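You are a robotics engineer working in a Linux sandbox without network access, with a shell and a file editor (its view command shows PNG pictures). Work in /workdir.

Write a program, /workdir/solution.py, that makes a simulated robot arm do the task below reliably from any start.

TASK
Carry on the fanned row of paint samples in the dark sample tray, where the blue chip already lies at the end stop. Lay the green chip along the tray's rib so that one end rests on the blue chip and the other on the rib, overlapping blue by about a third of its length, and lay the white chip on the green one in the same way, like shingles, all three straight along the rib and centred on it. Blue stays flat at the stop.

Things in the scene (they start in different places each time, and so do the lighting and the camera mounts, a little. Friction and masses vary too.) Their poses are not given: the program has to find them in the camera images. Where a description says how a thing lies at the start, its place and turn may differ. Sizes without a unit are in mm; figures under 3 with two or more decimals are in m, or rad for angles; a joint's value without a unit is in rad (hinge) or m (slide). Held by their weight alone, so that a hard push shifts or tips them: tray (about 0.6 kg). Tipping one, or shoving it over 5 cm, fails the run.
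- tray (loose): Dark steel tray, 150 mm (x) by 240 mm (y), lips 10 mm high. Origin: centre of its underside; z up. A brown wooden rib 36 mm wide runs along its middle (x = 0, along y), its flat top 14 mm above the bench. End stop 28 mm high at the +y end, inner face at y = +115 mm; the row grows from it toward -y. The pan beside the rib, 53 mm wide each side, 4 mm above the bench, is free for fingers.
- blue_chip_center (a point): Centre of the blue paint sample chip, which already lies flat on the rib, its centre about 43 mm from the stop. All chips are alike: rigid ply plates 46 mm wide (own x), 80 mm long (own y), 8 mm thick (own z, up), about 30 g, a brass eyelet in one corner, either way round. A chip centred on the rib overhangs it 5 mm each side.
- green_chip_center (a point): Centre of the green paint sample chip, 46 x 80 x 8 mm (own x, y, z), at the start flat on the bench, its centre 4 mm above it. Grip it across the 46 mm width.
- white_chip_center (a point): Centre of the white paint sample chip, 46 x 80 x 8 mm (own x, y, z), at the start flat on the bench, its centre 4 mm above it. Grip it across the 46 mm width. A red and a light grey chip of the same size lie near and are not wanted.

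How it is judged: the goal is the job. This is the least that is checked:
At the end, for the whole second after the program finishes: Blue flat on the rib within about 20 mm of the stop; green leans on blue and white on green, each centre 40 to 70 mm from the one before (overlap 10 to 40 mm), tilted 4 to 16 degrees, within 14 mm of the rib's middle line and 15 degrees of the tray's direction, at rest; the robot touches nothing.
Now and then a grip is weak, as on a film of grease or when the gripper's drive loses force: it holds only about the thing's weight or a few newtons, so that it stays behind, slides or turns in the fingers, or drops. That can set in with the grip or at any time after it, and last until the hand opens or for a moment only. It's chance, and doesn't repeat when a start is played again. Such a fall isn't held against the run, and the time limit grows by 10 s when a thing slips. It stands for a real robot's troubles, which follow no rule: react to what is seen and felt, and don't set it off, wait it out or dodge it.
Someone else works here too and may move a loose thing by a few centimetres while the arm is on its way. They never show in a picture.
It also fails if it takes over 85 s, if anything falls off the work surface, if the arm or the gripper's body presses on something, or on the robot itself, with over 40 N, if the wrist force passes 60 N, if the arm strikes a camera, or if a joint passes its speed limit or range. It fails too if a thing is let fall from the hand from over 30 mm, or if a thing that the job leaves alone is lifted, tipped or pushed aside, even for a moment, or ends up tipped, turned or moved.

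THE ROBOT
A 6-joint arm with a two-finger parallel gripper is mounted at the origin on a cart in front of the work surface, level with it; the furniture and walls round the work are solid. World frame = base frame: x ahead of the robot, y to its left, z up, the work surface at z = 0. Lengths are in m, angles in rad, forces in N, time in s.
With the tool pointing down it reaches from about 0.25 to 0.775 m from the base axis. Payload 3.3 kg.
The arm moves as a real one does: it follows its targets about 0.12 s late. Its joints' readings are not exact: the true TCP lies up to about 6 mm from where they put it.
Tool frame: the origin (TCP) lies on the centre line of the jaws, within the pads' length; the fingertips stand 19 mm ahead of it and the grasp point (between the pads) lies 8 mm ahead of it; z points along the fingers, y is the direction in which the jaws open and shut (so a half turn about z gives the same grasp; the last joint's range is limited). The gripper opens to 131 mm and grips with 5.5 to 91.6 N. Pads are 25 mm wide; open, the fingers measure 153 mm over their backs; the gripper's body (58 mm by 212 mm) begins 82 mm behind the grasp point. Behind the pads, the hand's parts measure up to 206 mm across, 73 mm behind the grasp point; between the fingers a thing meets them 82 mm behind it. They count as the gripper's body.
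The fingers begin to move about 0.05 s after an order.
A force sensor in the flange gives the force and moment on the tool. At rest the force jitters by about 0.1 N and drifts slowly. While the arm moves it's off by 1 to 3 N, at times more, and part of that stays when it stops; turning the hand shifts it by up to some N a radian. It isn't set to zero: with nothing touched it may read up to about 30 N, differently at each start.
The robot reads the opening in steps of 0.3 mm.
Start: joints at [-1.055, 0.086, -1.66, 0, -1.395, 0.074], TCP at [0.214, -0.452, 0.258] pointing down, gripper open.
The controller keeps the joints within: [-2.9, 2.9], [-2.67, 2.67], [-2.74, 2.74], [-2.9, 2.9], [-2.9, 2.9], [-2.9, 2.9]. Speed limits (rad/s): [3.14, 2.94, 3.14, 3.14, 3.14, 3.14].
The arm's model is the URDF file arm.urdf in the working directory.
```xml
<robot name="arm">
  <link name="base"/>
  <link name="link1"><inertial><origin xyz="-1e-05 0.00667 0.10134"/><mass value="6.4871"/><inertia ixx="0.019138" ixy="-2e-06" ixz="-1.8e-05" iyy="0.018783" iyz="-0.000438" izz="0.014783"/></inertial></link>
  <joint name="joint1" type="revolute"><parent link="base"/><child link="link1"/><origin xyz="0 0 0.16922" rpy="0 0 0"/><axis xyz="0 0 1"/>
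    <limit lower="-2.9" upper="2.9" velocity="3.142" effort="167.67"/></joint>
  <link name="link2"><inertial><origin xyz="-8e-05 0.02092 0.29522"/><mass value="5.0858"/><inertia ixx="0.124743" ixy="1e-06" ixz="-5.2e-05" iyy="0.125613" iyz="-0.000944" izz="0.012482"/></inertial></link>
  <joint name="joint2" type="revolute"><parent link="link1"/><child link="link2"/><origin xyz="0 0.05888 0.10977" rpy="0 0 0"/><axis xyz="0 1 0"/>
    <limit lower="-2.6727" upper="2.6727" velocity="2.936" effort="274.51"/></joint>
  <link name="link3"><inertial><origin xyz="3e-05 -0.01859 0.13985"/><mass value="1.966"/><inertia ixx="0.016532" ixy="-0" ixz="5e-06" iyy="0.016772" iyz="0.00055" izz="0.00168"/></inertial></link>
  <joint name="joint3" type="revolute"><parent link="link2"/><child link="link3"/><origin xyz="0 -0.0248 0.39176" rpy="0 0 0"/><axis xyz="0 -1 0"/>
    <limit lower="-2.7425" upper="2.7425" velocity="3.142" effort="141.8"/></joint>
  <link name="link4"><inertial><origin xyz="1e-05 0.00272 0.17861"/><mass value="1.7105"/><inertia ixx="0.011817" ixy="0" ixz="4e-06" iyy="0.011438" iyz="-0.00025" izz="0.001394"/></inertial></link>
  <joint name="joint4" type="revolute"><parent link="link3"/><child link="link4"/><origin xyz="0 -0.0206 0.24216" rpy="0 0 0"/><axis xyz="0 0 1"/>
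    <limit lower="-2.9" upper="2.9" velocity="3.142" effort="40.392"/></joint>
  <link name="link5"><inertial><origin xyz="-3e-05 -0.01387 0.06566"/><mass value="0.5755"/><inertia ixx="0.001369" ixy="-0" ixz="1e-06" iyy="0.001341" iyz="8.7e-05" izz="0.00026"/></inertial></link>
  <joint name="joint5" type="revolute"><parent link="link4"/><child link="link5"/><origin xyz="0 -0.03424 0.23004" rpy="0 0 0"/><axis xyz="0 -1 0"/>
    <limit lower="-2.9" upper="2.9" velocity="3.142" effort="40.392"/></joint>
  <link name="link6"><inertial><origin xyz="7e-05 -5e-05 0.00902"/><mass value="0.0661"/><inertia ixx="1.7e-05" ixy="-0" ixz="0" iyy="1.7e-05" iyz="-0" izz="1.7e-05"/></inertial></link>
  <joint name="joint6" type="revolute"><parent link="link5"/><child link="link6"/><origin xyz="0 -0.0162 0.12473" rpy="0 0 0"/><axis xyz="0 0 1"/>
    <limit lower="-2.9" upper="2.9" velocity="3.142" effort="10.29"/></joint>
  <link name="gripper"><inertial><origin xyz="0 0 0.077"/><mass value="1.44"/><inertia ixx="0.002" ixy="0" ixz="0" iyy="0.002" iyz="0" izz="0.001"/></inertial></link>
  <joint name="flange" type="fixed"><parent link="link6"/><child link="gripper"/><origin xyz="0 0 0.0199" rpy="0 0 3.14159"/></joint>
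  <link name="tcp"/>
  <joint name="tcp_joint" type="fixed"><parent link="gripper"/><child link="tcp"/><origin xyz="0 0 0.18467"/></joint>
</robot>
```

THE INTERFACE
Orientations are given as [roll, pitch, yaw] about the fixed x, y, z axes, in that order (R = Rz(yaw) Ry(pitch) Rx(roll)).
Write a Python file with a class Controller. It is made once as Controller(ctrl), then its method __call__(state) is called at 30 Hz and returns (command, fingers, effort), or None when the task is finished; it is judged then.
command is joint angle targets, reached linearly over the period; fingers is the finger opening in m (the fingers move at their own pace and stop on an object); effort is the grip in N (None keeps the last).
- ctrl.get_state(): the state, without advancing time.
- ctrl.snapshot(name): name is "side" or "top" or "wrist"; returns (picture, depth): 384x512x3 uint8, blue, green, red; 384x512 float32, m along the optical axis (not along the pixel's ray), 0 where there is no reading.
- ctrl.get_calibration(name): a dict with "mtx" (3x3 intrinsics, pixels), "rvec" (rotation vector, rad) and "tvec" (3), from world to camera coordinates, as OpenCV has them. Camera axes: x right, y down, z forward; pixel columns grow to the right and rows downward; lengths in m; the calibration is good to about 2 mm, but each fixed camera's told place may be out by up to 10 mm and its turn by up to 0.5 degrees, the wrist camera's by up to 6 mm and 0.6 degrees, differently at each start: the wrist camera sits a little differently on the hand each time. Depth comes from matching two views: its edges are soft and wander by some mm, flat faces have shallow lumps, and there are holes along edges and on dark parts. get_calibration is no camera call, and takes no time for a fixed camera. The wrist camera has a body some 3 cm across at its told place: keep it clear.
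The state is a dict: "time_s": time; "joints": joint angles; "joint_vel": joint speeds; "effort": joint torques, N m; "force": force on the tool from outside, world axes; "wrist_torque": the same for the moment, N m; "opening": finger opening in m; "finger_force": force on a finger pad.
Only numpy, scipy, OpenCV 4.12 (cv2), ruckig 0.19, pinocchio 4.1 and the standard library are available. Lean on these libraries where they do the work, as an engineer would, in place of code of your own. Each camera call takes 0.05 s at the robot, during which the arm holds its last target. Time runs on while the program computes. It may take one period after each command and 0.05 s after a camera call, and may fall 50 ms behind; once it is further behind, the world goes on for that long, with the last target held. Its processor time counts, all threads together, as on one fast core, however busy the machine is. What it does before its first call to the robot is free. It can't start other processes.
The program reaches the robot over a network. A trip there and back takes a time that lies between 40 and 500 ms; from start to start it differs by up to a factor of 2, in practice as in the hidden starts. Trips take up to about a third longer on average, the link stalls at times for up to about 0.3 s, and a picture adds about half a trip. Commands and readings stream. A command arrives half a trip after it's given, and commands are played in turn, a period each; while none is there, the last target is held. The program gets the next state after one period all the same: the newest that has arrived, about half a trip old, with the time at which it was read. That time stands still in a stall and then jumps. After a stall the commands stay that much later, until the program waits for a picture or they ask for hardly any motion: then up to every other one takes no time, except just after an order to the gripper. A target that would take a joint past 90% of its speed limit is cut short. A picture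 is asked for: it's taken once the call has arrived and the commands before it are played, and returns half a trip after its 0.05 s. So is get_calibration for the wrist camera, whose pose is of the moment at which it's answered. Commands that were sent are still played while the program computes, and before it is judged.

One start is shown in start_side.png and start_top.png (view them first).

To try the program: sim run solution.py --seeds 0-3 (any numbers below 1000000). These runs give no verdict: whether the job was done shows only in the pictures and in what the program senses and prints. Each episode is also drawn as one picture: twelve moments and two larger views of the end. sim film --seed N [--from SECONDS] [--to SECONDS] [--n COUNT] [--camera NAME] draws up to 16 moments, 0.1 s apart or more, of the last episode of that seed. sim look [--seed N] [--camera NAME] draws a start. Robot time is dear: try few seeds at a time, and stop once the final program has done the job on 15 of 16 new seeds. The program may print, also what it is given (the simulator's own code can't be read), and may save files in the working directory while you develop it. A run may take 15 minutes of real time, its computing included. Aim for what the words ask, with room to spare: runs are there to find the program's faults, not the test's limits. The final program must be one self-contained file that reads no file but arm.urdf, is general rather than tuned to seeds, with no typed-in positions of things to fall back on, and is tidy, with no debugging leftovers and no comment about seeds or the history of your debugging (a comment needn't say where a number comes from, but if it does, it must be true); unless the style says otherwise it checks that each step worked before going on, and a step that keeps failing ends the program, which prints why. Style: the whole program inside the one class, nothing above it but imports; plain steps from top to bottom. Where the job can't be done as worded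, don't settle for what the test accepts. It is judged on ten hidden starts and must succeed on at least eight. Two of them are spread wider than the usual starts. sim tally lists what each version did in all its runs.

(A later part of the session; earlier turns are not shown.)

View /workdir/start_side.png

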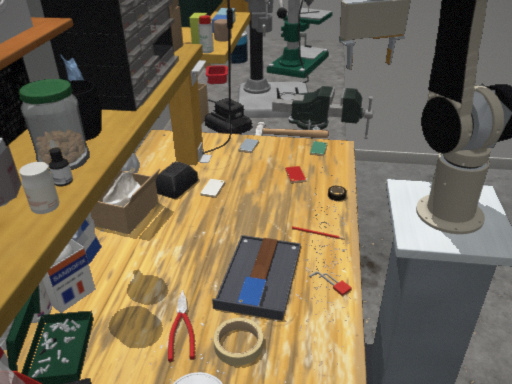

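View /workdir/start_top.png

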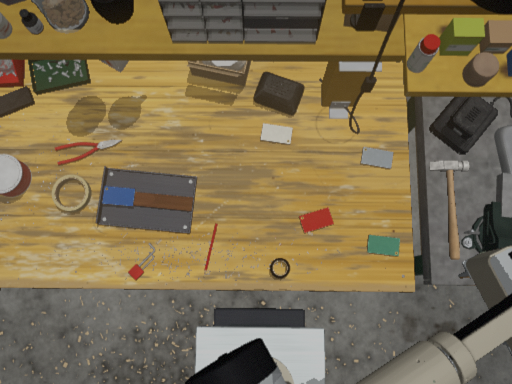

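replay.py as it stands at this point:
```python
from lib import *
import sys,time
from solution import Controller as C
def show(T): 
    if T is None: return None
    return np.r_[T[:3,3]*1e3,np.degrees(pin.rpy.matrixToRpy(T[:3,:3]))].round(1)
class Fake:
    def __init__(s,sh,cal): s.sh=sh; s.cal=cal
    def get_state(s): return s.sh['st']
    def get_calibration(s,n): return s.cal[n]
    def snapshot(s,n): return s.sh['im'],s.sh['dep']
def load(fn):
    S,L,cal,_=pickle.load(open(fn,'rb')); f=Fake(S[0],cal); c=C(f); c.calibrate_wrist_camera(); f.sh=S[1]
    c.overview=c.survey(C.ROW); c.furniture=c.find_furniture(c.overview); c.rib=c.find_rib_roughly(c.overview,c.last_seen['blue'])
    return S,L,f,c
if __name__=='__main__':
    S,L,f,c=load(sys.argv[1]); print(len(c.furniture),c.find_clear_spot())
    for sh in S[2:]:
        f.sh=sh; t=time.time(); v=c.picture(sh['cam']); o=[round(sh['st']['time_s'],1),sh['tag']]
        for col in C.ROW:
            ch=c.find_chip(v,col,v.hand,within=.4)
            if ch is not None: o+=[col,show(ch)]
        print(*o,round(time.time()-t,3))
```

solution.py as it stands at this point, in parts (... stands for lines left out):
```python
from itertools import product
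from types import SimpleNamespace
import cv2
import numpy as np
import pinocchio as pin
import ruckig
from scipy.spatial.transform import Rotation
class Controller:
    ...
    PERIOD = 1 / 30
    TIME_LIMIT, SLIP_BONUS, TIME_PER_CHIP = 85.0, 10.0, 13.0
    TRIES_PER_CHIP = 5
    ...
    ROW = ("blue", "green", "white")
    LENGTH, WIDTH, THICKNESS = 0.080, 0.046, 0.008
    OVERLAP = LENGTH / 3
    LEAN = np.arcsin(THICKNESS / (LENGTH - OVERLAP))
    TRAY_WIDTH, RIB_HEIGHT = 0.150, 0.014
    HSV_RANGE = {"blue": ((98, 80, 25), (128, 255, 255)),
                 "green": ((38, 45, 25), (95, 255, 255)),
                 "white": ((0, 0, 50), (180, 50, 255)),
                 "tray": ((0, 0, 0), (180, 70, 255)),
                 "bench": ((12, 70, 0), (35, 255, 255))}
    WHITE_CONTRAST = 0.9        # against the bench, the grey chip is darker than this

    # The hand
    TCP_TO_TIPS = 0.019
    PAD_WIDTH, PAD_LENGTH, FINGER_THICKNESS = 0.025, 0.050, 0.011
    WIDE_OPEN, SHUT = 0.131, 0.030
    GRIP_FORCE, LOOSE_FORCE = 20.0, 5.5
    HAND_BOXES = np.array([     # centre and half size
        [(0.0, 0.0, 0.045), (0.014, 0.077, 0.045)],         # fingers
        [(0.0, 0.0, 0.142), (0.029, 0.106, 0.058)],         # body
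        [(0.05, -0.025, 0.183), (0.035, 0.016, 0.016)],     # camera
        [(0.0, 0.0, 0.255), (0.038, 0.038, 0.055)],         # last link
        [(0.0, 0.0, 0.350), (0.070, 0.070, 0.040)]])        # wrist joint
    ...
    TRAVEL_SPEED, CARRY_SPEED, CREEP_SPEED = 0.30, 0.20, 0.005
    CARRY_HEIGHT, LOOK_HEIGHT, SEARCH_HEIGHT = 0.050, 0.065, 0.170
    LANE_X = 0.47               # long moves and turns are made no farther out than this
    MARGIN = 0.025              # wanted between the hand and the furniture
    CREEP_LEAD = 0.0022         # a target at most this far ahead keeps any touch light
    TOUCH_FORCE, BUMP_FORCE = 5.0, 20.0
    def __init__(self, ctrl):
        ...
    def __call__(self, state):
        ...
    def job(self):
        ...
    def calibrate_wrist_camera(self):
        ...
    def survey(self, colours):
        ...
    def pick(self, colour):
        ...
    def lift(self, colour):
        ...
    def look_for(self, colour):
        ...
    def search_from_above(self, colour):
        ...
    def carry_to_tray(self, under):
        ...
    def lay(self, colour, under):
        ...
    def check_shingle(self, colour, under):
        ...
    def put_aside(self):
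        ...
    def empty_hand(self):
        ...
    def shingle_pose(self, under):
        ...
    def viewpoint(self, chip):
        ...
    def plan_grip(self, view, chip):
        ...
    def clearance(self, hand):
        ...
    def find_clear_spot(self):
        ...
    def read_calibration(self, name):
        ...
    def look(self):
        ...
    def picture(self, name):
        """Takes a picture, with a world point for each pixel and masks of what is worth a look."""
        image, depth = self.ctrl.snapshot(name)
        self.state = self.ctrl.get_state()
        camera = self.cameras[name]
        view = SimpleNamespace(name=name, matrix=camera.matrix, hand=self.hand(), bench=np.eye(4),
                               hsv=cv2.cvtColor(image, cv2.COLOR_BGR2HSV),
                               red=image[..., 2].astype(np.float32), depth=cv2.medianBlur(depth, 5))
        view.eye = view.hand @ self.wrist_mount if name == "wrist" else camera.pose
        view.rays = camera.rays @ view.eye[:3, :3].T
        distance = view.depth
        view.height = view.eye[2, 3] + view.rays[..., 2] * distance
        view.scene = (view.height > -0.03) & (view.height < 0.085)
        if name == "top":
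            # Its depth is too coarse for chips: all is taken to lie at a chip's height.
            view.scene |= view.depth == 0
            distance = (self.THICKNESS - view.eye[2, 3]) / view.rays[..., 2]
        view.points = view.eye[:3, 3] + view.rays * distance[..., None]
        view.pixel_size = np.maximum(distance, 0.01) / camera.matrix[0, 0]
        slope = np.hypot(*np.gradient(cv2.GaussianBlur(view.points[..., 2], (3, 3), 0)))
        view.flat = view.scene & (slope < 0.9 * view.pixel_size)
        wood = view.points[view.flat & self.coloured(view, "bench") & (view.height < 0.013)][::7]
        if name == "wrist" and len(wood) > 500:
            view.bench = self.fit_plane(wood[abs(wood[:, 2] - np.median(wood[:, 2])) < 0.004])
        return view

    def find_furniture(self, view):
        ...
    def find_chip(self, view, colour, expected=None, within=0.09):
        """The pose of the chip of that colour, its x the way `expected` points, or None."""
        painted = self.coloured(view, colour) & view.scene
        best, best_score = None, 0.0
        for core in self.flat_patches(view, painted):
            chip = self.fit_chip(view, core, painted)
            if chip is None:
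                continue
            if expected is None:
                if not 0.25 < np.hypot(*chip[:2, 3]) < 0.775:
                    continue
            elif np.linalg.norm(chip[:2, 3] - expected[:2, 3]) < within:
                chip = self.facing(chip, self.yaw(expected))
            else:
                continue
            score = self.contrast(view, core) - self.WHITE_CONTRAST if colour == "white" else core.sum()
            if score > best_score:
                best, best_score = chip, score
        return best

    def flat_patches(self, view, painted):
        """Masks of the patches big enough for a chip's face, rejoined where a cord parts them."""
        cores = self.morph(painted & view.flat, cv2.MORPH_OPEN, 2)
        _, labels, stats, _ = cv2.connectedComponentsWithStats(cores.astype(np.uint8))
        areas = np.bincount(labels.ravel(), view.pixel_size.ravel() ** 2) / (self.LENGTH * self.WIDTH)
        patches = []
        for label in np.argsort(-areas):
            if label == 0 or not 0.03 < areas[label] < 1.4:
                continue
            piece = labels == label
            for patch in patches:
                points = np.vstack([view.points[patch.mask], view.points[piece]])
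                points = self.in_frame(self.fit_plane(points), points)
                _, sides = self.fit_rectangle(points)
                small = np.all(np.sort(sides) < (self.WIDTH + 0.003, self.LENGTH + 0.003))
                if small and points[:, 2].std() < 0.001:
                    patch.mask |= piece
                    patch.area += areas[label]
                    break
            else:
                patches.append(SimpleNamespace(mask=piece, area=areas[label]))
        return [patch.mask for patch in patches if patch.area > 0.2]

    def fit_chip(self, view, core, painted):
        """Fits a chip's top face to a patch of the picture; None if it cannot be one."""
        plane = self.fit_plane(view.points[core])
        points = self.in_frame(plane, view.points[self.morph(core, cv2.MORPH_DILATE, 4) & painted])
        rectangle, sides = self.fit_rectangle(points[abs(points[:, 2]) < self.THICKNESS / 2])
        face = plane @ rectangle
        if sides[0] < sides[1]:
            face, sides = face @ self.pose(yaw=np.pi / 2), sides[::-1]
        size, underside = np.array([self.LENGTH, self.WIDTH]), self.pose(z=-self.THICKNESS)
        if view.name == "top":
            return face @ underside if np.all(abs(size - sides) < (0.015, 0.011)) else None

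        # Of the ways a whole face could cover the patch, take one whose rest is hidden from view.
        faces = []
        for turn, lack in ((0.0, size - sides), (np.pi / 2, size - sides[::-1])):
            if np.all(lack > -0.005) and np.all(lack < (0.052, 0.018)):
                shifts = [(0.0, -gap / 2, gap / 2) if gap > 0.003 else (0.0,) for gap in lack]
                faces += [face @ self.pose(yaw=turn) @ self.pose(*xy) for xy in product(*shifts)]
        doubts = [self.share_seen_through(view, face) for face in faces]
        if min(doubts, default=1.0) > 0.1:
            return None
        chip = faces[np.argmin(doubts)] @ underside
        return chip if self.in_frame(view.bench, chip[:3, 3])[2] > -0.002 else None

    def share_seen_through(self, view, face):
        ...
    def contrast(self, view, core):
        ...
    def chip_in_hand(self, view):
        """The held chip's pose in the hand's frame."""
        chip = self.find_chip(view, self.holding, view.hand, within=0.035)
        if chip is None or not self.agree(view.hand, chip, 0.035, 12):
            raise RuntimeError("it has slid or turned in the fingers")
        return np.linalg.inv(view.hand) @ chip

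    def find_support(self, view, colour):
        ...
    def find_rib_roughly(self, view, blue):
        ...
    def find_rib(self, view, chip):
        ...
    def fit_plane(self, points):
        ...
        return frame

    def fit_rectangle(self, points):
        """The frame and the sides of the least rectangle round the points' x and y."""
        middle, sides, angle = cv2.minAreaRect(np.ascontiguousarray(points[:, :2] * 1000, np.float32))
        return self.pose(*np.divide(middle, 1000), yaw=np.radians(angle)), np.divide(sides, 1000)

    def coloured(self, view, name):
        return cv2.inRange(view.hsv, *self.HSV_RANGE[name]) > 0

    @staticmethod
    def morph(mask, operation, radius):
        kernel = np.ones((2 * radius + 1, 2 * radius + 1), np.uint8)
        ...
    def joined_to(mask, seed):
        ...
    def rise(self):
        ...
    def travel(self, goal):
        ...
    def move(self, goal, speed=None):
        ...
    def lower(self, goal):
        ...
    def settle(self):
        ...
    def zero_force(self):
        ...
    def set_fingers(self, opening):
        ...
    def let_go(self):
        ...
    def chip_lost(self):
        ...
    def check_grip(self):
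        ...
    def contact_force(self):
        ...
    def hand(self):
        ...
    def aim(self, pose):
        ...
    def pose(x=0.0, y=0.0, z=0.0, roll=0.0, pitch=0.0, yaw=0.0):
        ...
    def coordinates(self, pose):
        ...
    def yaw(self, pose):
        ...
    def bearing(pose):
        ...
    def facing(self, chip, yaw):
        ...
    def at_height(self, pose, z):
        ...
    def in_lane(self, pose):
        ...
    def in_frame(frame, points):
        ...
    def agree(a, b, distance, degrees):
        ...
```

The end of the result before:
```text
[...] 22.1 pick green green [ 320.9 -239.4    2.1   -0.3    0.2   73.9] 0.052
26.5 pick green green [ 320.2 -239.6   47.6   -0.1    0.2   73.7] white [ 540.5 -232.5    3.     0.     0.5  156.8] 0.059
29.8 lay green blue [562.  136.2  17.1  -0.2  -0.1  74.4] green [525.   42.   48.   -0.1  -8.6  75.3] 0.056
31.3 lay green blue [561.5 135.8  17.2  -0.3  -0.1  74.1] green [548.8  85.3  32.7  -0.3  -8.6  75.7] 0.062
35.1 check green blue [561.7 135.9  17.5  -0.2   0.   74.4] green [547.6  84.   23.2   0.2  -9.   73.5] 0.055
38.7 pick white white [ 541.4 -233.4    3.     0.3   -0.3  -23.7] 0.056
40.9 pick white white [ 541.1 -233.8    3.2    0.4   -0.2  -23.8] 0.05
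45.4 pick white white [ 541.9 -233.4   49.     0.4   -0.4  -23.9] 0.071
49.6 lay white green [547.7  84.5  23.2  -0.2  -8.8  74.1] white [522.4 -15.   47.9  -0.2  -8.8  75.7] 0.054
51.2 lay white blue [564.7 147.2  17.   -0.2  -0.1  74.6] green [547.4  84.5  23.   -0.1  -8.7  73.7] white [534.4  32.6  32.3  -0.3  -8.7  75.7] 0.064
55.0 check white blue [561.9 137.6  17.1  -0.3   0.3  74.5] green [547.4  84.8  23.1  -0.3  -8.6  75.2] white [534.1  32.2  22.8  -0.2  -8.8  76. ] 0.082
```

```bash
cd /workdir; cat > a8.py <<'E'
from replay import *
for fn in sys.argv[1:]:
    S,L,f,c=load(fn); out=[]; out2=[]
    for sh in S[2:]:
        f.sh=sh; v=c.picture(sh['cam'])
        for col in C.ROW:
            ch=c.find_chip(v,col,v.hand,within=.4)
            if ch is None: continue
            if sh['st']['opening']<.048 and np.linalg.norm(ch[:3,3]-v.hand[:3,3])<.01: out.append(show(np.linalg.inv(v.hand)@ch)[[0,1,5]])
            elif ch[2,3]>.012 and ch[2,3]<.03: out2.append(f'{col[0]}{show(ch)[5]}')
    print(np.array(out).T); print(*sorted(out2))
E
python3 a8.py data/run_*.pkl
python3 - <<'E'
s=open('/workdir/solution.py').read()
s=s.replace("""        points = self.in_frame(plane, view.points[self.morph(core, cv2.MORPH_DILATE, 4) & painted])
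        rectangle, sides = self.fit_rectangle(points[abs(points[:, 2]) < self.THICKNESS / 2])
""","""        points = self.in_frame(plane, view.points[self.morph(core, cv2.MORPH_DILATE, 4) & painted])
        points = points[abs(points[:, 2]) < self.THICKNESS / 2]
        eye = self.in_frame(plane, view.eye[:3, 3])
        on_plane = eye + (points - eye) * eye[2] / (eye[2] - points[:, 2:])
        rectangle, sides = self.fit_rectangle(on_plane)
""")
s=s.replace('''        """The frame and the sides of the least rectangle round the points' x and y."""
        middle, sides, angle = cv2.minAreaRect(np.ascontiguousarray(points[:, :2] * 1000, np.float32))
        return self.pose(*np.divide(middle, 1000), yaw=np.radians(angle)), np.divide(sides, 1000)
''','''        """The frame and the sides of the least rectangle round the points' x and y, less strays."""
        rough = cv2.minAreaRect(np.ascontiguousarray(points[:, :2] * 1000, np.float32))[2]
        fits = []
        for yaw in np.radians(rough + np.linspace(-3, 3, 13)):
            low, high = np.percentile(self.in_frame(self.pose(yaw=yaw), points)[:, :2], (0.5, 99.5), axis=0)
            fits.append((self.pose(yaw=yaw) @ self.pose(*(low + high) / 2), (high - low) / 0.99))
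        return min(fits, key=lambda fit: fit[1].prod())
''')
open('/workdir/solution.py','w').write(s)
E
python3 a8.py data/run_*.pkl;  python3 replay.py data/run_16758_97.pkl
```

```text
[[-0.3 -0.1 -0.3 -0.1 -0.  -0.2]
 [ 0.3  0.4  0.4  0.4  0.5  0.4]
 [-0.8 -1.1 -0.2 -0.1 -0.2 -0.1]]
b94.9 b95.6 b95.8 b96.2 b96.5 g95.8 g95.8 g95.9 g96.4 w96.3
[[-0.3  0.   0.2  0.1  0.1  0.1]
 [ 0.4  0.1 -0.   0.6  0.2  0.3]
 [-0.1  1.3  1.5 -0.1  0.1  0.5]]
b74.1 b74.4 b74.4 b74.5 b74.6 g73.5 g73.7 g74.1 g75.2 w76.0
[[-0.1 -0.1 -0.1  0.3  0.3  0.3]
 [ 0.4  0.2  0.4  0.5  0.4  0.5]
 [-1.3 -1.1 -1.7 -1.3 -0.6 -1.1]]
b95.1 b95.4 b95.7 b96.2 b96.4 g95.8 g96.2 g96.2 g96.4 w95.9
[[-0.  -0.1 -0.1  0.2  0.3  0.5]
 [ 0.4  0.3  0.3  0.4 -0.1  0.3]
 [-1.6 -0.1 -0.1 -1.1  0.9 -0.1]]
b74.1 b74.5 b74.8 b74.9 b75.2 g73.5 g74.1 g74.2 g75.1 w76.0
5046 [ 0.32   -0.2394]
3.9 pick green green [ 641.5 -288.6    4.3   -0.2   -0.2   48.6] white [ 541.3 -234.8    3.8    0.    -0.3  -23.2] 0.086
8.8 pick green green [ 640.4 -289.9    3.6    0.6    0.5 -132. ] white [ 539.9 -236.4    2.3   -0.3    0.7  155.8] 0.068
20.4 pick green green [ 321.  -239.     1.7   -0.1    0.1   73. ] white [ 539.7 -232.7    2.4   -0.2    0.4  157.4] 0.089
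22.1 pick green green [ 321.1 -239.7    2.1   -0.3    0.2   73.9] 0.078
26.5 pick green green [ 320.2 -239.3   47.6   -0.1    0.2   72.2] white [ 540.2 -232.6    3.     0.     0.5  157.3] 0.088
29.8 lay green blue [561.7 135.1  17.1  -0.2  -0.1  74.8] green [524.8  42.   48.    0.1  -8.6  73.9] 0.083
31.3 lay green blue [561.6 134.6  17.2  -0.3  -0.1  74.1] green [548.4  85.2  32.7  -0.   -8.6  74.1] 0.093
35.1 check green blue [561.7 134.9  17.5  -0.2   0.   74.9] green [548.3  85.2  23.4   0.2  -9.   73.5] 0.076
38.7 pick white white [ 541.2 -233.9    3.     0.3   -0.3  -23.7] 0.059
40.9 pick white white [ 541.2 -234.6    3.2    0.3   -0.2  -22.8] 0.06
45.4 pick white white [ 541.9 -233.6   49.     0.4   -0.4  -24.9] 0.081
49.6 lay white green [548.1  84.   23.2  -0.2  -8.8  74.1] white [522.8 -15.   48.   -0.3  -8.8  76.5] 0.066
51.2 lay white blue [565.1 147.7  17.   -0.2  -0.1  74.5] green [547.7  83.8  22.9  -0.3  -8.7  75.1] white [534.5  33.   32.3  -0.2  -8.7  75. ] 0.074
55.0 check white blue [562.2 137.5  17.1  -0.3   0.3  75.2] green [547.7  84.   23.   -0.1  -8.6  74.2] white [534.9  33.3  23.   -0.2  -8.8  76. ] 0.15
```

```bash
cd /workdir; python3 - <<'E'
s=open('/workdir/solution.py').read()
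s=s.replace("""        points = points[abs(points[:, 2]) < self.THICKNESS / 2]
        eye = self.in_frame(plane, view.eye[:3, 3])
        on_plane = eye + (points - eye) * eye[2] / (eye[2] - points[:, 2:])
        rectangle, sides = self.fit_rectangle(on_plane)
""","""        rectangle, sides = self.fit_rectangle(points[abs(points[:, 2]) < self.THICKNESS / 2])
""")
a=s.index('        """The frame and the sides of the least'); b=s.index("    def coloured(self")
s=s[:a]+'''        """The frame and the sides of the least rectangle round the points' x and y."""
        middle, sides, angle = cv2.minAreaRect(np.ascontiguousarray(points[:, :2] * 1000, np.float32))
        return self.pose(*np.divide(middle, 1000), yaw=np.radians(angle)), np.divide(sides, 1000)

'''+s[b:]
s=s.replace('''        """The held chip's pose in the hand's frame."""''','''        """The held chip's pose in the hand's frame. The jaws leave it free only to slide and pitch."""''')
s=s.replace("""        return np.linalg.inv(view.hand) @ chip
""","""        x, y, z, _, pitch, _ = self.coordinates(np.linalg.inv(view.hand) @ chip)
        return self.pose(x, y, z, pitch=pitch)
""")
open('/workdir/solution.py','w').write(s)
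E
cat solution.py wrap.txt > dev.py; sim run dev.py --seeds 20;  sim run dev.py --seeds 100-102
```

```text
seed 20: ran (59.08 s, 0.78 s of it while the program computed)
  peaks (forces smoothed over 0.04 s; joint_speed as a share of its limit): {'wrist_N': 4.21, 'joint_speed': 0.51}; upsets: ['green_chip was moved 26 mm at 2.6 s']
  printed:
      0.6 mount [ 0.4  1.4 -2. ]
      0.9 pick green [628.9 -243.7 0.0 0.0 -0.0 91.4]
      4.3  seen [608.4 -221.4 4.0 0.0 -0.1 91.3] grip [-0.0 10.0 3.7 0.0 -8.0 -90.0] 0.094 room 0.025
      9.7  lowered True [0.1 -0.1 0.4 -0.0 -0.0 -0.0] F 0.6
    The green chip is hemmed in, so it goes to a clear spot first.
     16.8  lowered True [0.0 0.0 0.2 -0.0 -0.0 0.0] F 1.5
     21.7  seen [567.9 -54.4 3.6 -0.0 0.2 90.9] grip [0.0 0.0 2.0 0.0 -0.0 0.0] 0.06 room 0.025
     27.1  lowered True [-0.0 -0.0 0.2 0.0 -0.0 -0.0] F 0.7
     28.9  held [-0.0 0.4 -2.0 0.0 0.1 0.0] 20.0
     32.8  held [-0.1 0.5 -2.0 0.0 0.1 0.0] 20.0
     34.7  held [-0.1 0.6 -2.0 0.0 0.1 0.0] 20.0
     36.5  lowered True [0.1 -0.1 1.1 -0.0 0.0 0.0] F 0.6
     38.5 RESULT green [-38.4 1.1 19.9 0.2 -8.7 -0.8] blue [15.0 1.0 14.0 -0.1 0.1 -0.1] spacing 53.4 rib [564.9 248.9 3.7 -0.1 0.0 90.7] t1.07 t0.77 t0.99
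     38.5 pick white [421.9 -139.7 0.0 0.0 -0.0 174.1]
     41.8  seen [424.1 -131.4 2.9 -0.3 0.0 174.2] grip [0.0 0.0 2.0 0.0 -0.0 180.0] 0.06 room 0.025
     46.3  lowered True [-0.0 0.0 0.1 -0.0 0.0 0.0] F 0.4
     48.1  held [-0.1 0.7 -2.3 0.0 0.2 0.0] 20.0
     52.1  held [0.4 1.0 -2.4 0.0 0.0 0.0] 20.0
     53.7  held [-0.2 0.9 -2.4 0.0 0.1 0.0] 20.0
     55.5  lowered True [0.0 0.0 0.1 0.0 -0.0 -0.0] F 0.4
     57.6 RESULT white [-48.7 0.4 19.9 0.1 -8.6 -0.3] green [5.5 0.4 20.1 0.1 -8.7 -0.4] spacing 54.2 rib [565.4 205.2 3.6 -0.1 0.1 90.8] w1.12 w1.10 w0.95 w2.26 w2.48 w2.55
    The row is laid.
    data/run_16987_546.pkl
seed 20 drawn, picture: /workdir/pics/film_8_20.png
1 run
seed 100: ran (38.43 s, 0.82 s of it while the program computed)
  peaks (forces smoothed over 0.04 s; joint_speed as a share of its limit): {'wrist_N': 3.11, 'joint_speed': 0.49}
  printed:
      0.4 mount [4.4 0.5 0.8]
      0.7 pick green [508.2 -62.5 0.0 0.0 -0.0 35.4]
      3.8  seen [514.7 -50.5 2.7 -0.3 -0.4 34.6] grip [0.0 0.0 2.0 0.0 -0.0 0.0] 0.06 room 0.025
      8.6  lowered True [-0.0 0.0 0.1 0.0 -0.0 -0.0] F 0.4
     10.2  held [0.6 0.2 -1.9 0.0 0.1 0.0] 20.0
     13.1  held [0.4 0.5 -1.9 0.0 0.1 0.0] 20.0
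     14.7  held [0.5 0.5 -1.9 0.0 0.1 0.0] 20.0
     16.3  lowered True [0.0 0.0 0.1 0.0 -0.0 0.0] F 0.3
     18.2 RESULT green [-18.4 0.3 20.0 0.2 -8.8 -0.4] blue [35.5 -1.1 14.1 -0.0 0.1 0.3] spacing 53.9 rib [452.9 188.3 2.7 -0.3 -0.4 73.4] t1.07 t0.81 t0.91
     18.2 pick white [583.4 -211.4 0.0 0.0 -0.0 155.3]
     21.2  seen [589.6 -201.3 3.2 -0.1 0.5 154.4] grip [0.0 0.0 2.0 0.0 -0.0 180.0] 0.06 room 0.025
     26.2  lowered True [0.0 -0.0 0.2 -0.0 0.0 0.0] F 0.7
     27.8  held [1.2 0.2 -2.0 0.0 -0.1 0.0] 20.0
     31.7  held [0.5 0.6 -1.9 0.0 0.0 0.0] 20.0
     33.4  held [0.4 0.2 -1.9 0.0 0.0 0.0] 20.0
     35.0  lowered True [0.0 -0.0 0.1 0.0 0.0 -0.0] F 0.6
     37.0 RESULT white [-46.7 0.5 20.0 0.0 -8.6 0.1] green [7.5 0.3 20.3 -0.0 -8.8 -0.4] spacing 54.2 rib [446.3 164.7 2.7 -0.4 -0.4 73.4] w1.29 w1.58 w1.75 w1.96 w1.97 w2.60
    The row is laid.
    data/run_17049_446.pkl
seed 101: ran (42.97 s, 0.65 s of it while the program computed)
  peaks (forces smoothed over 0.04 s; joint_speed as a share of its limit): {'wrist_N': 2.67, 'joint_speed': 0.47}
  printed:
      0.6 mount [ 3.4  1.3 -0.6]
      0.9 pick green [575.3 -175.2 0.0 0.0 -0.0 96.3]
      4.0  seen [575.5 -177.4 3.3 -0.3 0.0 96.0] grip [0.0 0.0 2.0 0.0 -0.0 180.0] 0.06 room 0.025
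     11.6  lowered True [0.1 0.2 1.3 0.0 -0.0 -0.0] F 1.1
     13.3  held [0.3 -0.0 -2.1 0.0 0.0 0.0] 20.0
     18.2  held [-0.2 -0.0 -2.1 0.0 0.1 0.0] 20.0
     19.9  held [-0.1 -0.0 -2.1 0.0 0.1 0.0] 20.0
     21.6  lowered True [0.2 0.1 0.1 0.0 -0.0 0.0] F 0.5
     23.6 RESULT green [-20.9 0.5 20.0 0.3 -8.8 0.2] blue [32.5 1.2 14.2 -0.1 0.2 -0.1] spacing 53.4 rib [547.3 155.9 3.3 -0.4 -0.1 93.1] t1.07 t0.81
     23.6 pick white [447.3 -169.2 0.0 0.0 -0.0 91.3]
     26.5  seen [446.7 -171.3 2.6 -0.3 0.1 92.1] grip [0.0 0.0 2.0 0.0 -0.0 0.0] 0.06 room 0.025
     30.9  lowered True [0.0 -0.0 1.3 0.0 0.0 0.0] F 0.3
     32.8  held [-0.2 0.5 -1.9 0.0 0.0 0.0] 20.0
     35.9  held [-0.2 0.4 -1.9 0.0 0.1 0.0] 20.0
     37.6  held [-0.3 0.2 -1.9 0.0 0.0 0.0] 20.0
     39.3  lowered True [0.1 0.0 0.2 0.0 -0.0 -0.0] F 0.5
     41.5 RESULT white [-26.8 -0.2 19.9 0.0 -8.6 0.7] green [27.5 0.6 20.3 -0.1 -8.7 -0.1] spacing 54.3 rib [549.6 108.1 3.3 -0.4 -0.1 92.9] w1.03 w1.21 w1.14 w1.77 w1.77 w2.54
    The row is laid.
    data/run_17053_96.pkl
seed 102: ran (46.39 s, 0.59 s of it while the program computed)
  peaks (forces smoothed over 0.04 s; joint_speed as a share of its limit): {'wrist_N': 2.7, 'joint_speed': 0.57}; upsets: ['green_chip was moved 26 mm at 2.1 s']
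  printed:
      0.4 mount [-1.6  0.1  6.5]
      0.6 pick green [611.5 -205.6 0.0 0.0 -0.0 39.4]
      5.5  seen [576.8 -206.9 2.5 -0.5 -0.3 38.8] grip [0.0 0.0 2.0 0.0 -0.0 0.0] 0.06 room 0.025
      9.7  lowered True [0.0 -0.0 0.6 -0.0 -0.0 -0.0] F 0.7
     11.4  held [0.2 0.4 -1.8 0.0 0.1 0.0] 20.0
     15.0  held [0.2 0.1 -1.8 0.0 0.1 0.0] 20.0
     16.5  held [0.1 -0.3 -1.8 0.0 0.1 0.0] 20.0
     18.1  lowered True [0.0 0.0 0.1 0.0 0.0 -0.0] F 0.5
     20.0 RESULT green [-35.2 0.8 20.2 0.1 -9.0 -0.4] blue [18.5 -0.2 14.2 -0.0 0.1 -0.5] spacing 53.7 rib [460.8 112.9 2.0 -0.6 -0.3 83.0] t1.27 t0.82
     20.0 pick white [606.2 -36.5 0.0 0.0 -0.0 117.0]
     22.5  seen [595.7 -45.5 2.4 -0.5 0.1 116.9] grip [0.0 0.0 2.0 0.0 -0.0 0.0] 0.06 room 0.025
     27.4  lowered True [0.0 -0.1 1.3 -0.0 -0.0 -0.0] F 0.3
    28.4 s, white chip: it slipped out of the fingers.
     29.1 pick white [590.9 -45.6 0.0 -0.1 -0.3 116.8]
     30.1  seen [592.3 -46.4 2.5 -0.8 0.0 116.8] grip [0.0 0.0 2.0 0.0 -0.0 0.0] 0.06 room 0.025
     34.8  lowered True [-0.1 -0.0 0.9 -0.0 0.0 -0.0] F 0.5
     36.5  held [0.2 0.2 -2.2 0.0 0.0 0.0] 3.3
     39.7  held [-0.2 1.1 -2.2 0.0 -0.0 0.0] 3.3
     41.4  held [-0.3 0.4 -2.2 0.0 -0.1 0.0] 3.3
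     42.9  lowered True [0.0 0.0 0.1 0.0 -0.0 -0.0] F 0.7
     45.0 RESULT white [-51.9 0.2 20.1 -0.1 -8.8 0.3] green [2.5 0.1 20.4 0.2 -8.8 -0.4] spacing 54.4 rib [456.2 76.8 1.9 -0.6 -0.3 82.7] w1.31 w1.37 w1.32 w1.35 w1.38 w2.00 w2.00 w3.09
    The row is laid.
    data/run_17063_280.pkl
seed 100 drawn, picture: /workdir/pics/film_11_100.png
seed 101 drawn, picture: /workdir/pics/film_11_101.png
seed 102 drawn, picture: /workdir/pics/film_11_102.png
3 run
```

```bash
cd /workdir; cat > a9.py <<'E'
from replay import *
tiles=[]
for fn in sys.argv[1:]:
    S,L,f,c=load(fn); orig=c.contrast; rec=[]
    def tap(v,core): r=orig(v,core); rec.append((r,v.points[core].mean(0),core,np.median(v.hsv[core],0))); return r
    c.contrast=tap; out=[]
    for sh in S[1:]:
        f.sh=sh; v=c.picture(sh['cam']); rec.clear()
        c.find_chip(v,'white',v.hand if sh['cam']=='wrist' else None,within=.5)
        for r,p,core,h in rec:
            if sh['cam']=='top' or p[2]<.02: out.append(f"{sh['cam'][0]}{r:.2f}@{p[0]*1e3:.0f},{p[1]*1e3:.0f} S{h[1]:.0f}V{h[2]:.0f}")
        if sh['cam']=='top':
            im=sh['im'].copy()
            for r,p,core,h in rec: im[core]=(255,0,255)
            tiles.append(im)
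    print(fn,*out,sep=' | ')
while len(tiles)%3: tiles.append(tiles[0]*0)
cv2.imwrite('/tmp/m.png',np.vstack([np.hstack(tiles[i:i+3]) for i in range(0,len(tiles),3)]))
E
python3 a9.py data/run_*.pkl
```

View /tmp/m.png

```text
data/run_15958_786.pkl | t1.05@327,-326 S3V172 | t0.82@445,-171 S9V138 | w1.10@322,-331 S22V134 | w0.71@435,-192 S14V132 | w1.38@330,-331 S22V140 | w0.72@445,-200 S14V134
data/run_16758_97.pkl | t1.02@528,-225 S8V183 | t0.83@416,-162 S10V149 | w1.08@542,-234 S13V171 | w1.16@537,-237 S6V213 | w0.74@426,-172 S10V139 | w1.01@524,-227 S10V203 | w0.73@426,-168 S11V137 | w0.74@427,-167 S9V137 | w1.01@521,-226 S10V204 | w1.09@542,-234 S10V179 | w1.07@552,-239 S26V111
data/run_16987_546.pkl | t1.07@422,-140 S24V109 | t0.77@474,-296 S10V122 | t0.99@202,-574 S18V87 | w0.67@475,-286 S15V98 | w1.12@426,-133 S22V154 | w0.70@476,-278 S14V106 | w1.10@435,-133 S22V91 | w0.68@476,-286 S15V105
data/run_17049_446.pkl | t1.07@584,-212 S4V193 | t0.81@449,-308 S12V145 | t0.91@260,-428 S25V94 | w1.10@590,-201 S11V183 | w1.13@593,-200 S13V183 | w1.29@592,-203 S28V178 | w1.58@589,-206 S31V119
data/run_17053_96.pkl | t1.07@447,-171 S13V195 | t0.81@433,-307 S12V151 | w0.68@438,-296 S18V115 | w1.08@448,-191 S21V171 | w0.69@433,-307 S17V118 | w1.09@448,-182 S22V173 | w1.03@446,-170 S21V113 | w1.21@446,-163 S21V120
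data/run_17063_280.pkl | t1.27@606,-35 S14V198 | t0.82@419,-125 S13V137 | w1.38@599,-53 S29V185 | w1.33@604,-61 S29V167 | w1.35@598,-46 S30V170 | w1.31@596,-43 S29V213 | w1.37@589,-33 S29V101 | w1.32@592,-45 S28V214 | w1.35@586,-34 S29V102
```

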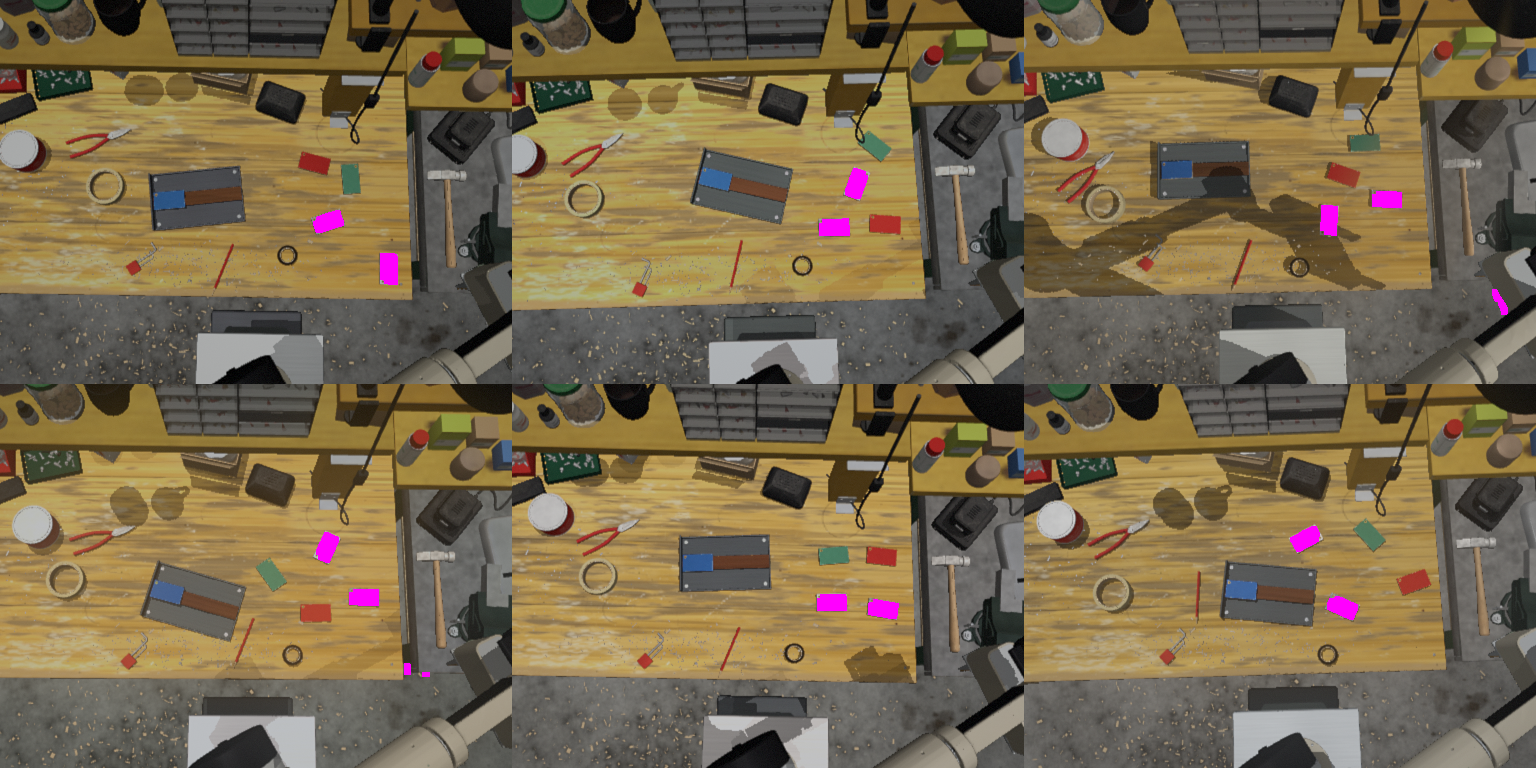

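```bash
cd /workdir; python3 - <<'E'
s=open('/workdir/solution.py').read()
s=s.replace("""            # Its depth is too coarse for chips: all is taken to lie at a chip's height.
            view.scene |= view.depth == 0
""","""            # Its depth is too coarse for chips: all on the bench is taken to lie at a chip's height.
            wood = self.morph(view.scene & self.coloured(view, "bench"), cv2.MORPH_OPEN, 12)
            view.scene = self.morph(self.joined_to(view.scene, wood), cv2.MORPH_CLOSE, 3)
""")
s=s.replace("return [patch.mask for patch in patches if patch.area > 0.2]","""least = 0.2 if view.name == "wrist" else 0.55
        return [patch.mask for patch in patches if patch.area > least]""")
s=s.replace("np.linalg.norm(chip[:2, 3] - expected[:2, 3]) < within","np.linalg.norm(chip[:3, 3] - expected[:3, 3]) < within")
s=s.replace("""            score = self.contrast(view, core) - self.WHITE_CONTRAST if colour == "white" else core.sum()
""","""            may_be_grey = colour == "white" and self.holding != colour
            score = self.contrast(view, core) - self.WHITE_CONTRAST if may_be_grey else core.sum()
""")
s=s.replace("WHITE_CONTRAST = 0.9 ","WHITE_CONTRAST = 0.88")
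s=s.replace("view.hand, within=0.035)","view.hand, within=0.03)").replace("self.agree(view.hand, chip, 0.035, 12)","self.agree(view.hand, chip, 0.03, 12)")
open('/workdir/solution.py','w').write(s)
E
python3 a9.py data/run_*.pkl | cut -c1-150; python3 a6.py | tail -2
cat > inject.txt <<'E'

Logged = Controller
class Controller(Logged):
    def __init__(s, ctrl):
        super().__init__(ctrl); s.todo=dict(PLAN)
    def lay(s,c,u):
        if c not in s.todo:
            yield from super().lay(c,u); return
        dx,dy,z,yaw=s.todo.pop(c); s.tag='inject'
        v=yield from s.look(); p=s.shingle_pose(s.find_support(v,u))
        g=s.pose(*p[:2,3],s.bench_height+z,yaw=s.yaw(s.rib))@s.pose(dx,dy,yaw=np.radians(yaw))
        yield from s.move(s.at_height(g,.05)); yield from s.move(g); yield from s.settle()
        s.last_seen[c]=s.at_height(g,0)@s.pose(.015,-.01); yield from s.let_go()
        raise RuntimeError('INJECTED')
E
mk(){ (cat solution.py wrap.txt; echo "PLAN=$2"; cat inject.txt) > $1; }
mk inj1.py "{'green':(-.05,.031,.021,4)}"; mk inj2.py "{'green':(0,.008,.029,30),'white':(-.03,-.07,.021,20)}"; mk inj3.py "{'white':(0.0,-.045,.027,0)}"
sim run inj1.py --seeds 103; sim run inj2.py --seeds 104; sim run inj3.py --seeds 105
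```

```text
data/run_15958_786.pkl | t1.05@327,-326 S3V172 | t0.82@445,-171 S9V138 | w1.10@322,-331 S22V134 | w0.71@435,-192 S14V132 | w1.38@330,-331 S22V140 | w0
data/run_16758_97.pkl | t1.02@528,-225 S8V183 | t0.83@416,-162 S10V149 | w1.08@542,-234 S13V171 | w1.16@537,-237 S6V213 | w0.74@426,-172 S10V139 | w1.
data/run_16987_546.pkl | t1.07@422,-140 S24V109 | t0.77@474,-296 S10V122 | w0.67@475,-286 S15V98 | w1.12@426,-133 S22V154 | w0.70@476,-278 S14V106 | w
data/run_17049_446.pkl | t1.07@584,-212 S4V193 | t0.81@449,-308 S12V145 | w1.10@590,-201 S11V183 | w1.13@593,-200 S13V183 | w1.29@592,-203 S28V178 | w
data/run_17053_96.pkl | t1.07@447,-171 S13V195 | t0.81@433,-307 S12V151 | w0.68@438,-296 S18V115 | w1.08@448,-191 S21V171 | w0.69@433,-307 S17V118 | w
data/run_17063_280.pkl | t1.27@606,-35 S14V198 | t0.82@419,-125 S13V137 | w1.38@599,-53 S29V185 | w1.33@604,-61 S29V167 | w1.35@598,-46 S30V170 | w1.3
0.66 -0.28 ['wide hy0 l-24 r25 back100/25 0.23s', 'wide hy-135 l24 r8 back100/25 0.30s', 'ends hy0 l-24 r25 back100/25 0.33s', 'wide hy-45 l-24 r14 back100/25 0.30s']
0.63 0 ['plain hy0 l-0 r25 back25/25 0.06s', 'wide hy45 l-8 r25 back18/25 0.11s', 'ends hy0 l-8 r25 back40/25 0.10s', 'ends hy45 l-8 r25 back40/25 0.12s']
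seed 103: ran (69.74 s, 0.33 s of it while the program computed)
  peaks (forces smoothed over 0.04 s; joint_speed as a share of its limit): {'wrist_N': 2.47, 'joint_speed': 0.53}; upsets: ['green_chip was moved 18 mm at 1.8 s']
  printed:
      0.4 mount [2.9 3.7 0.7]
      0.7 pick green [364.9 -302.6 0.0 -0.0 -0.0 100.1]
      5.2  seen [362.6 -342.4 2.9 -0.6 0.3 99.4] grip [0.0 0.0 2.0 0.0 -0.0 0.0] 0.06 room 0.025
     10.2  lowered True [0.1 -0.1 0.1 0.0 -0.0 0.0] F 0.1
     11.8  held [-0.4 0.3 -2.0 0.0 0.1 0.0] 20.0
    17.1 s, green chip: INJECTED.
     17.5 pick green [437.2 -12.9 0.0 0.0 -0.0 105.5]
     18.8  seen [426.6 -32.4 11.9 -14.0 0.4 103.6] grip [0.0 0.0 2.0 0.0 0.0 -90.0] 0.094 room 0.025
     24.4  lowered True [-0.0 -0.0 0.0 0.0 0.0 -0.0] F 0.7
    The green chip is hemmed in, so it goes to a clear spot first.
     29.6  lowered True [-0.1 -0.1 0.1 -0.0 0.0 0.0] F 0.5
     33.0  seen [382.3 -181.2 2.5 -0.6 0.2 101.5] grip [0.0 0.0 2.0 0.0 -0.0 0.0] 0.06 room 0.025
     37.0  lowered True [0.0 -0.1 0.1 0.0 0.0 0.0] F 0.7
     38.8  held [-0.3 0.3 -1.9 0.0 0.1 0.0] 20.0
     40.9  held [0.2 0.4 -2.0 0.0 0.1 0.0] 20.0
     42.5  held [-0.1 0.1 -2.0 0.0 0.1 0.0] 20.0
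     44.0  lowered True [0.1 0.0 0.5 0.0 -0.0 -0.0] F 0.6
     46.1 RESULT green [-31.2 0.4 19.9 -0.2 -8.7 1.2] blue [22.5 -0.6 14.0 0.0 0.1 -0.4] spacing 53.7 rib [445.7 55.7 2.7 -0.4 0.0 101.7] t1.06 t0.78
     46.1 pick white [597.2 -164.8 0.0 0.0 -0.0 128.1]
     49.4  seen [598.1 -187.9 3.7 -0.2 0.2 127.8] grip [10.0 -0.0 2.0 0.0 -0.0 180.0] 0.06 room 0.025
     56.3  lowered True [0.1 0.1 0.4 0.0 -0.0 -0.0] F 0.9
     58.0  held [9.7 0.1 -2.2 0.0 0.0 0.0] 20.0
     62.9  held [10.1 0.2 -2.2 0.0 0.1 0.0] 20.0
     64.7  held [9.9 0.5 -2.2 0.0 0.1 0.0] 20.0
     66.3  lowered True [0.1 0.0 0.2 0.0 -0.0 -0.0] F 0.9
     68.3 RESULT white [-47.4 0.4 19.7 -0.0 -8.6 -0.1] green [7.5 0.2 20.0 0.1 -8.7 0.5] spacing 54.9 rib [453.9 18.2 3.3 -0.5 0.1 101.7] w1.02 w1.24 w1.71
    The row is laid.
    data/run_17297_522.pkl
seed 103 drawn, picture: /workdir/pics/film_12_103.png
1 run
seed 104: ran (60.36 s, 0.58 s of it while the program computed)
  peaks (forces smoothed over 0.04 s; joint_speed as a share of its limit): {'wrist_N': 2.4, 'joint_speed': 0.35}
  printed:
      0.4 mount [ 3.1 -0.4 -1.4]
      0.6 pick green [428.2 -145.9 0.0 0.0 -0.0 92.2]
      3.8  seen [439.5 -152.0 3.4 -0.6 -0.1 91.0] grip [0.0 0.0 2.0 0.0 -0.0 0.0] 0.06 room 0.025
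      8.5  lowered True [-0.0 0.1 0.1 0.0 -0.0 -0.0] F 0.6
     10.0  held [0.2 0.3 -2.1 0.0 0.0 0.0] 20.0
    15.2 s, green chip: INJECTED.
     15.6 pick green [546.8 195.8 0.0 0.0 -0.0 106.6]
     16.6  seen [540.9 177.9 23.6 -4.7 -7.2 106.1] grip [0.0 0.0 2.0 0.0 -0.0 0.0] 0.06 room 0.025
     20.5  lowered True [-0.1 -1.1 0.8 -0.1 0.0 0.0] F 0.8
     22.1  held [0.2 0.0 -2.4 0.0 -0.0 0.0] 20.0
     23.7  held [-0.2 0.2 -2.3 0.0 -0.0 0.0] 20.0
     25.2  held [0.1 0.4 -2.4 0.0 0.0 0.0] 20.0
     26.8  lowered True [-0.0 0.0 0.1 0.0 0.0 0.0] F 0.2
     28.6 RESULT green [-31.0 0.7 19.7 -0.1 -8.6 -0.5] blue [22.4 0.9 13.9 0.1 -0.0 -0.9] spacing 53.4 rib [556.3 206.7 4.5 -0.5 -0.5 76.9] t1.20 t0.78
     28.6 pick white [423.1 -301.2 0.0 0.0 -0.0 89.6]
     32.1  seen [431.5 -309.7 3.8 -0.7 -0.2 89.0] grip [0.0 0.0 2.0 0.0 -0.0 0.0] 0.06 room 0.025
     37.0  lowered True [-0.0 0.1 0.2 0.0 0.0 0.0] F 0.7
     38.5  held [-0.3 0.3 -2.1 0.0 -0.0 0.0] 20.0
    44.3 s, white chip: INJECTED.
     44.7 pick white [606.1 94.1 0.0 0.0 -0.0 96.5]
     45.8  seen [596.0 78.2 13.4 -9.5 2.8 95.6] grip [0.0 0.0 2.9 0.0 -0.0 0.0] 0.06 room 0.025
     49.9  lowered True [0.4 0.1 0.0 0.0 -0.0 0.1] F 0.8
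     51.4  held [-0.4 0.9 -2.9 0.0 0.0 0.0] 20.0
     53.6  held [0.0 0.2 -2.9 0.0 0.0 0.0] 20.0
     55.3  held [-0.0 0.3 -2.9 0.0 0.0 0.0] 20.0
     57.1  lowered True [0.0 0.0 0.2 0.0 -0.0 -0.0] F 0.4
     58.9 RESULT white [-38.0 0.5 19.6 0.1 -8.5 -0.2] green [16.5 0.2 19.8 0.2 -8.7 -0.8] spacing 54.5 rib [545.4 160.7 4.4 -0.5 -0.5 76.7] w1.12 w1.18 w1.24 w1.87 w1.81
    The row is laid.
    data/run_17404_68.pkl
seed 104 drawn, picture: /workdir/pics/film_13_104.png
1 run
seed 105: ran (80.42 s, 0.5 s of it while the program computed)
  peaks (forces smoothed over 0.04 s; joint_speed as a share of its limit): {'wrist_N': 3.04, 'joint_speed': 0.49}; upsets: ['green_chip was moved 29 mm at 1.9 s']
  printed:
      0.6 mount [-0.5  6.3 -0.5]
      0.9 pick green [371.5 -263.8 0.0 -0.0 -0.0 179.3]
      3.2  seen [387.3 -262.5 3.1 -0.1 0.5 -179.9] grip [0.0 0.0 2.0 0.0 -0.0 180.0] 0.06 room 0.025
      7.7  lowered True [-0.0 0.0 0.1 0.0 0.0 0.0] F 0.9
      9.5  held [0.1 0.3 -2.1 0.0 -0.1 0.0] 20.0
     14.2  held [0.3 0.3 -2.1 0.0 0.0 0.0] 20.0
     15.8  held [0.2 -0.0 -2.1 0.0 -0.0 0.0] 20.0
     17.3  lowered True [0.2 -0.0 1.2 -0.0 0.0 -0.0] F 0.3
     19.4 RESULT green [-44.6 0.3 19.9 -0.0 -8.7 0.0] blue [9.0 0.8 14.0 0.0 -0.1 -0.5] spacing 53.6 rib [568.0 291.4 4.4 -0.2 -0.4 90.2] t1.07 t0.78
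     19.4 pick white [482.5 -217.7 0.0 0.0 -0.0 178.7]
     22.9  seen [476.4 -236.5 3.1 0.3 0.5 178.9] grip [0.0 0.0 2.0 0.0 -0.0 180.0] 0.06 room 0.025
     26.9  seen [476.6 -235.7 3.3 -0.0 0.5 178.8] grip [0.0 0.0 2.0 0.0 -0.0 180.0] 0.06 room 0.025
     30.8  seen [477.0 -235.7 3.4 -0.1 0.5 178.9] grip [0.0 0.0 2.0 0.0 -0.0 180.0] 0.06 room 0.025
     35.2  lowered True [0.1 0.1 0.1 0.0 0.0 0.0] F 0.7
     37.0  held [-0.2 0.2 -1.9 0.0 -0.0 0.0] 20.0
    43.4 s, white chip: INJECTED.
     43.6 pick white [623.9 208.4 0.0 0.0 -0.0 90.3]
     44.9  seen [614.6 192.4 8.0 -0.3 -0.4 91.2] grip [0.0 0.0 2.0 0.0 0.0 -90.0] 0.094 room 0.025
     52.8  lowered True [0.2 -0.1 1.5 0.0 -0.0 -0.0] F 0.7
    The white chip is hemmed in, so it goes to a clear spot first.
     60.0  lowered True [-0.0 -0.1 0.1 -0.0 0.0 0.0] F 0.3
     64.9  seen [565.7 35.7 3.7 -0.2 -0.3 90.3] grip [0.0 0.0 2.0 0.0 -0.0 0.0] 0.06 room 0.025
     70.3  lowered True [0.1 -0.0 0.1 -0.0 -0.0 0.0] F 0.4
     72.1  held [-0.1 0.5 -2.0 0.0 -0.1 0.0] 20.0
     73.6  held [0.3 0.4 -2.0 0.0 0.0 0.0] 20.0
     75.2  held [-0.1 0.3 -2.0 0.0 -0.0 0.0] 20.0
     76.8  lowered True [0.1 -0.0 0.9 -0.0 -0.0 -0.0] F 0.3
     78.9 RESULT white [-44.1 0.0 19.8 -0.0 -8.7 -0.2] green [10.0 2.9 20.1 -0.1 -8.8 1.7] spacing 54.1 rib [568.2 237.6 4.2 -0.2 -0.4 90.4] w1.13 w0.82 w1.06 w0.88 w1.05 w0.89 w1.93 w1.25 w1.12 w1.43 w2.44
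    The row is laid.
    data/run_17533_200.pkl
seed 105 drawn, picture: /workdir/pics/film_14_105.png
1 run
```

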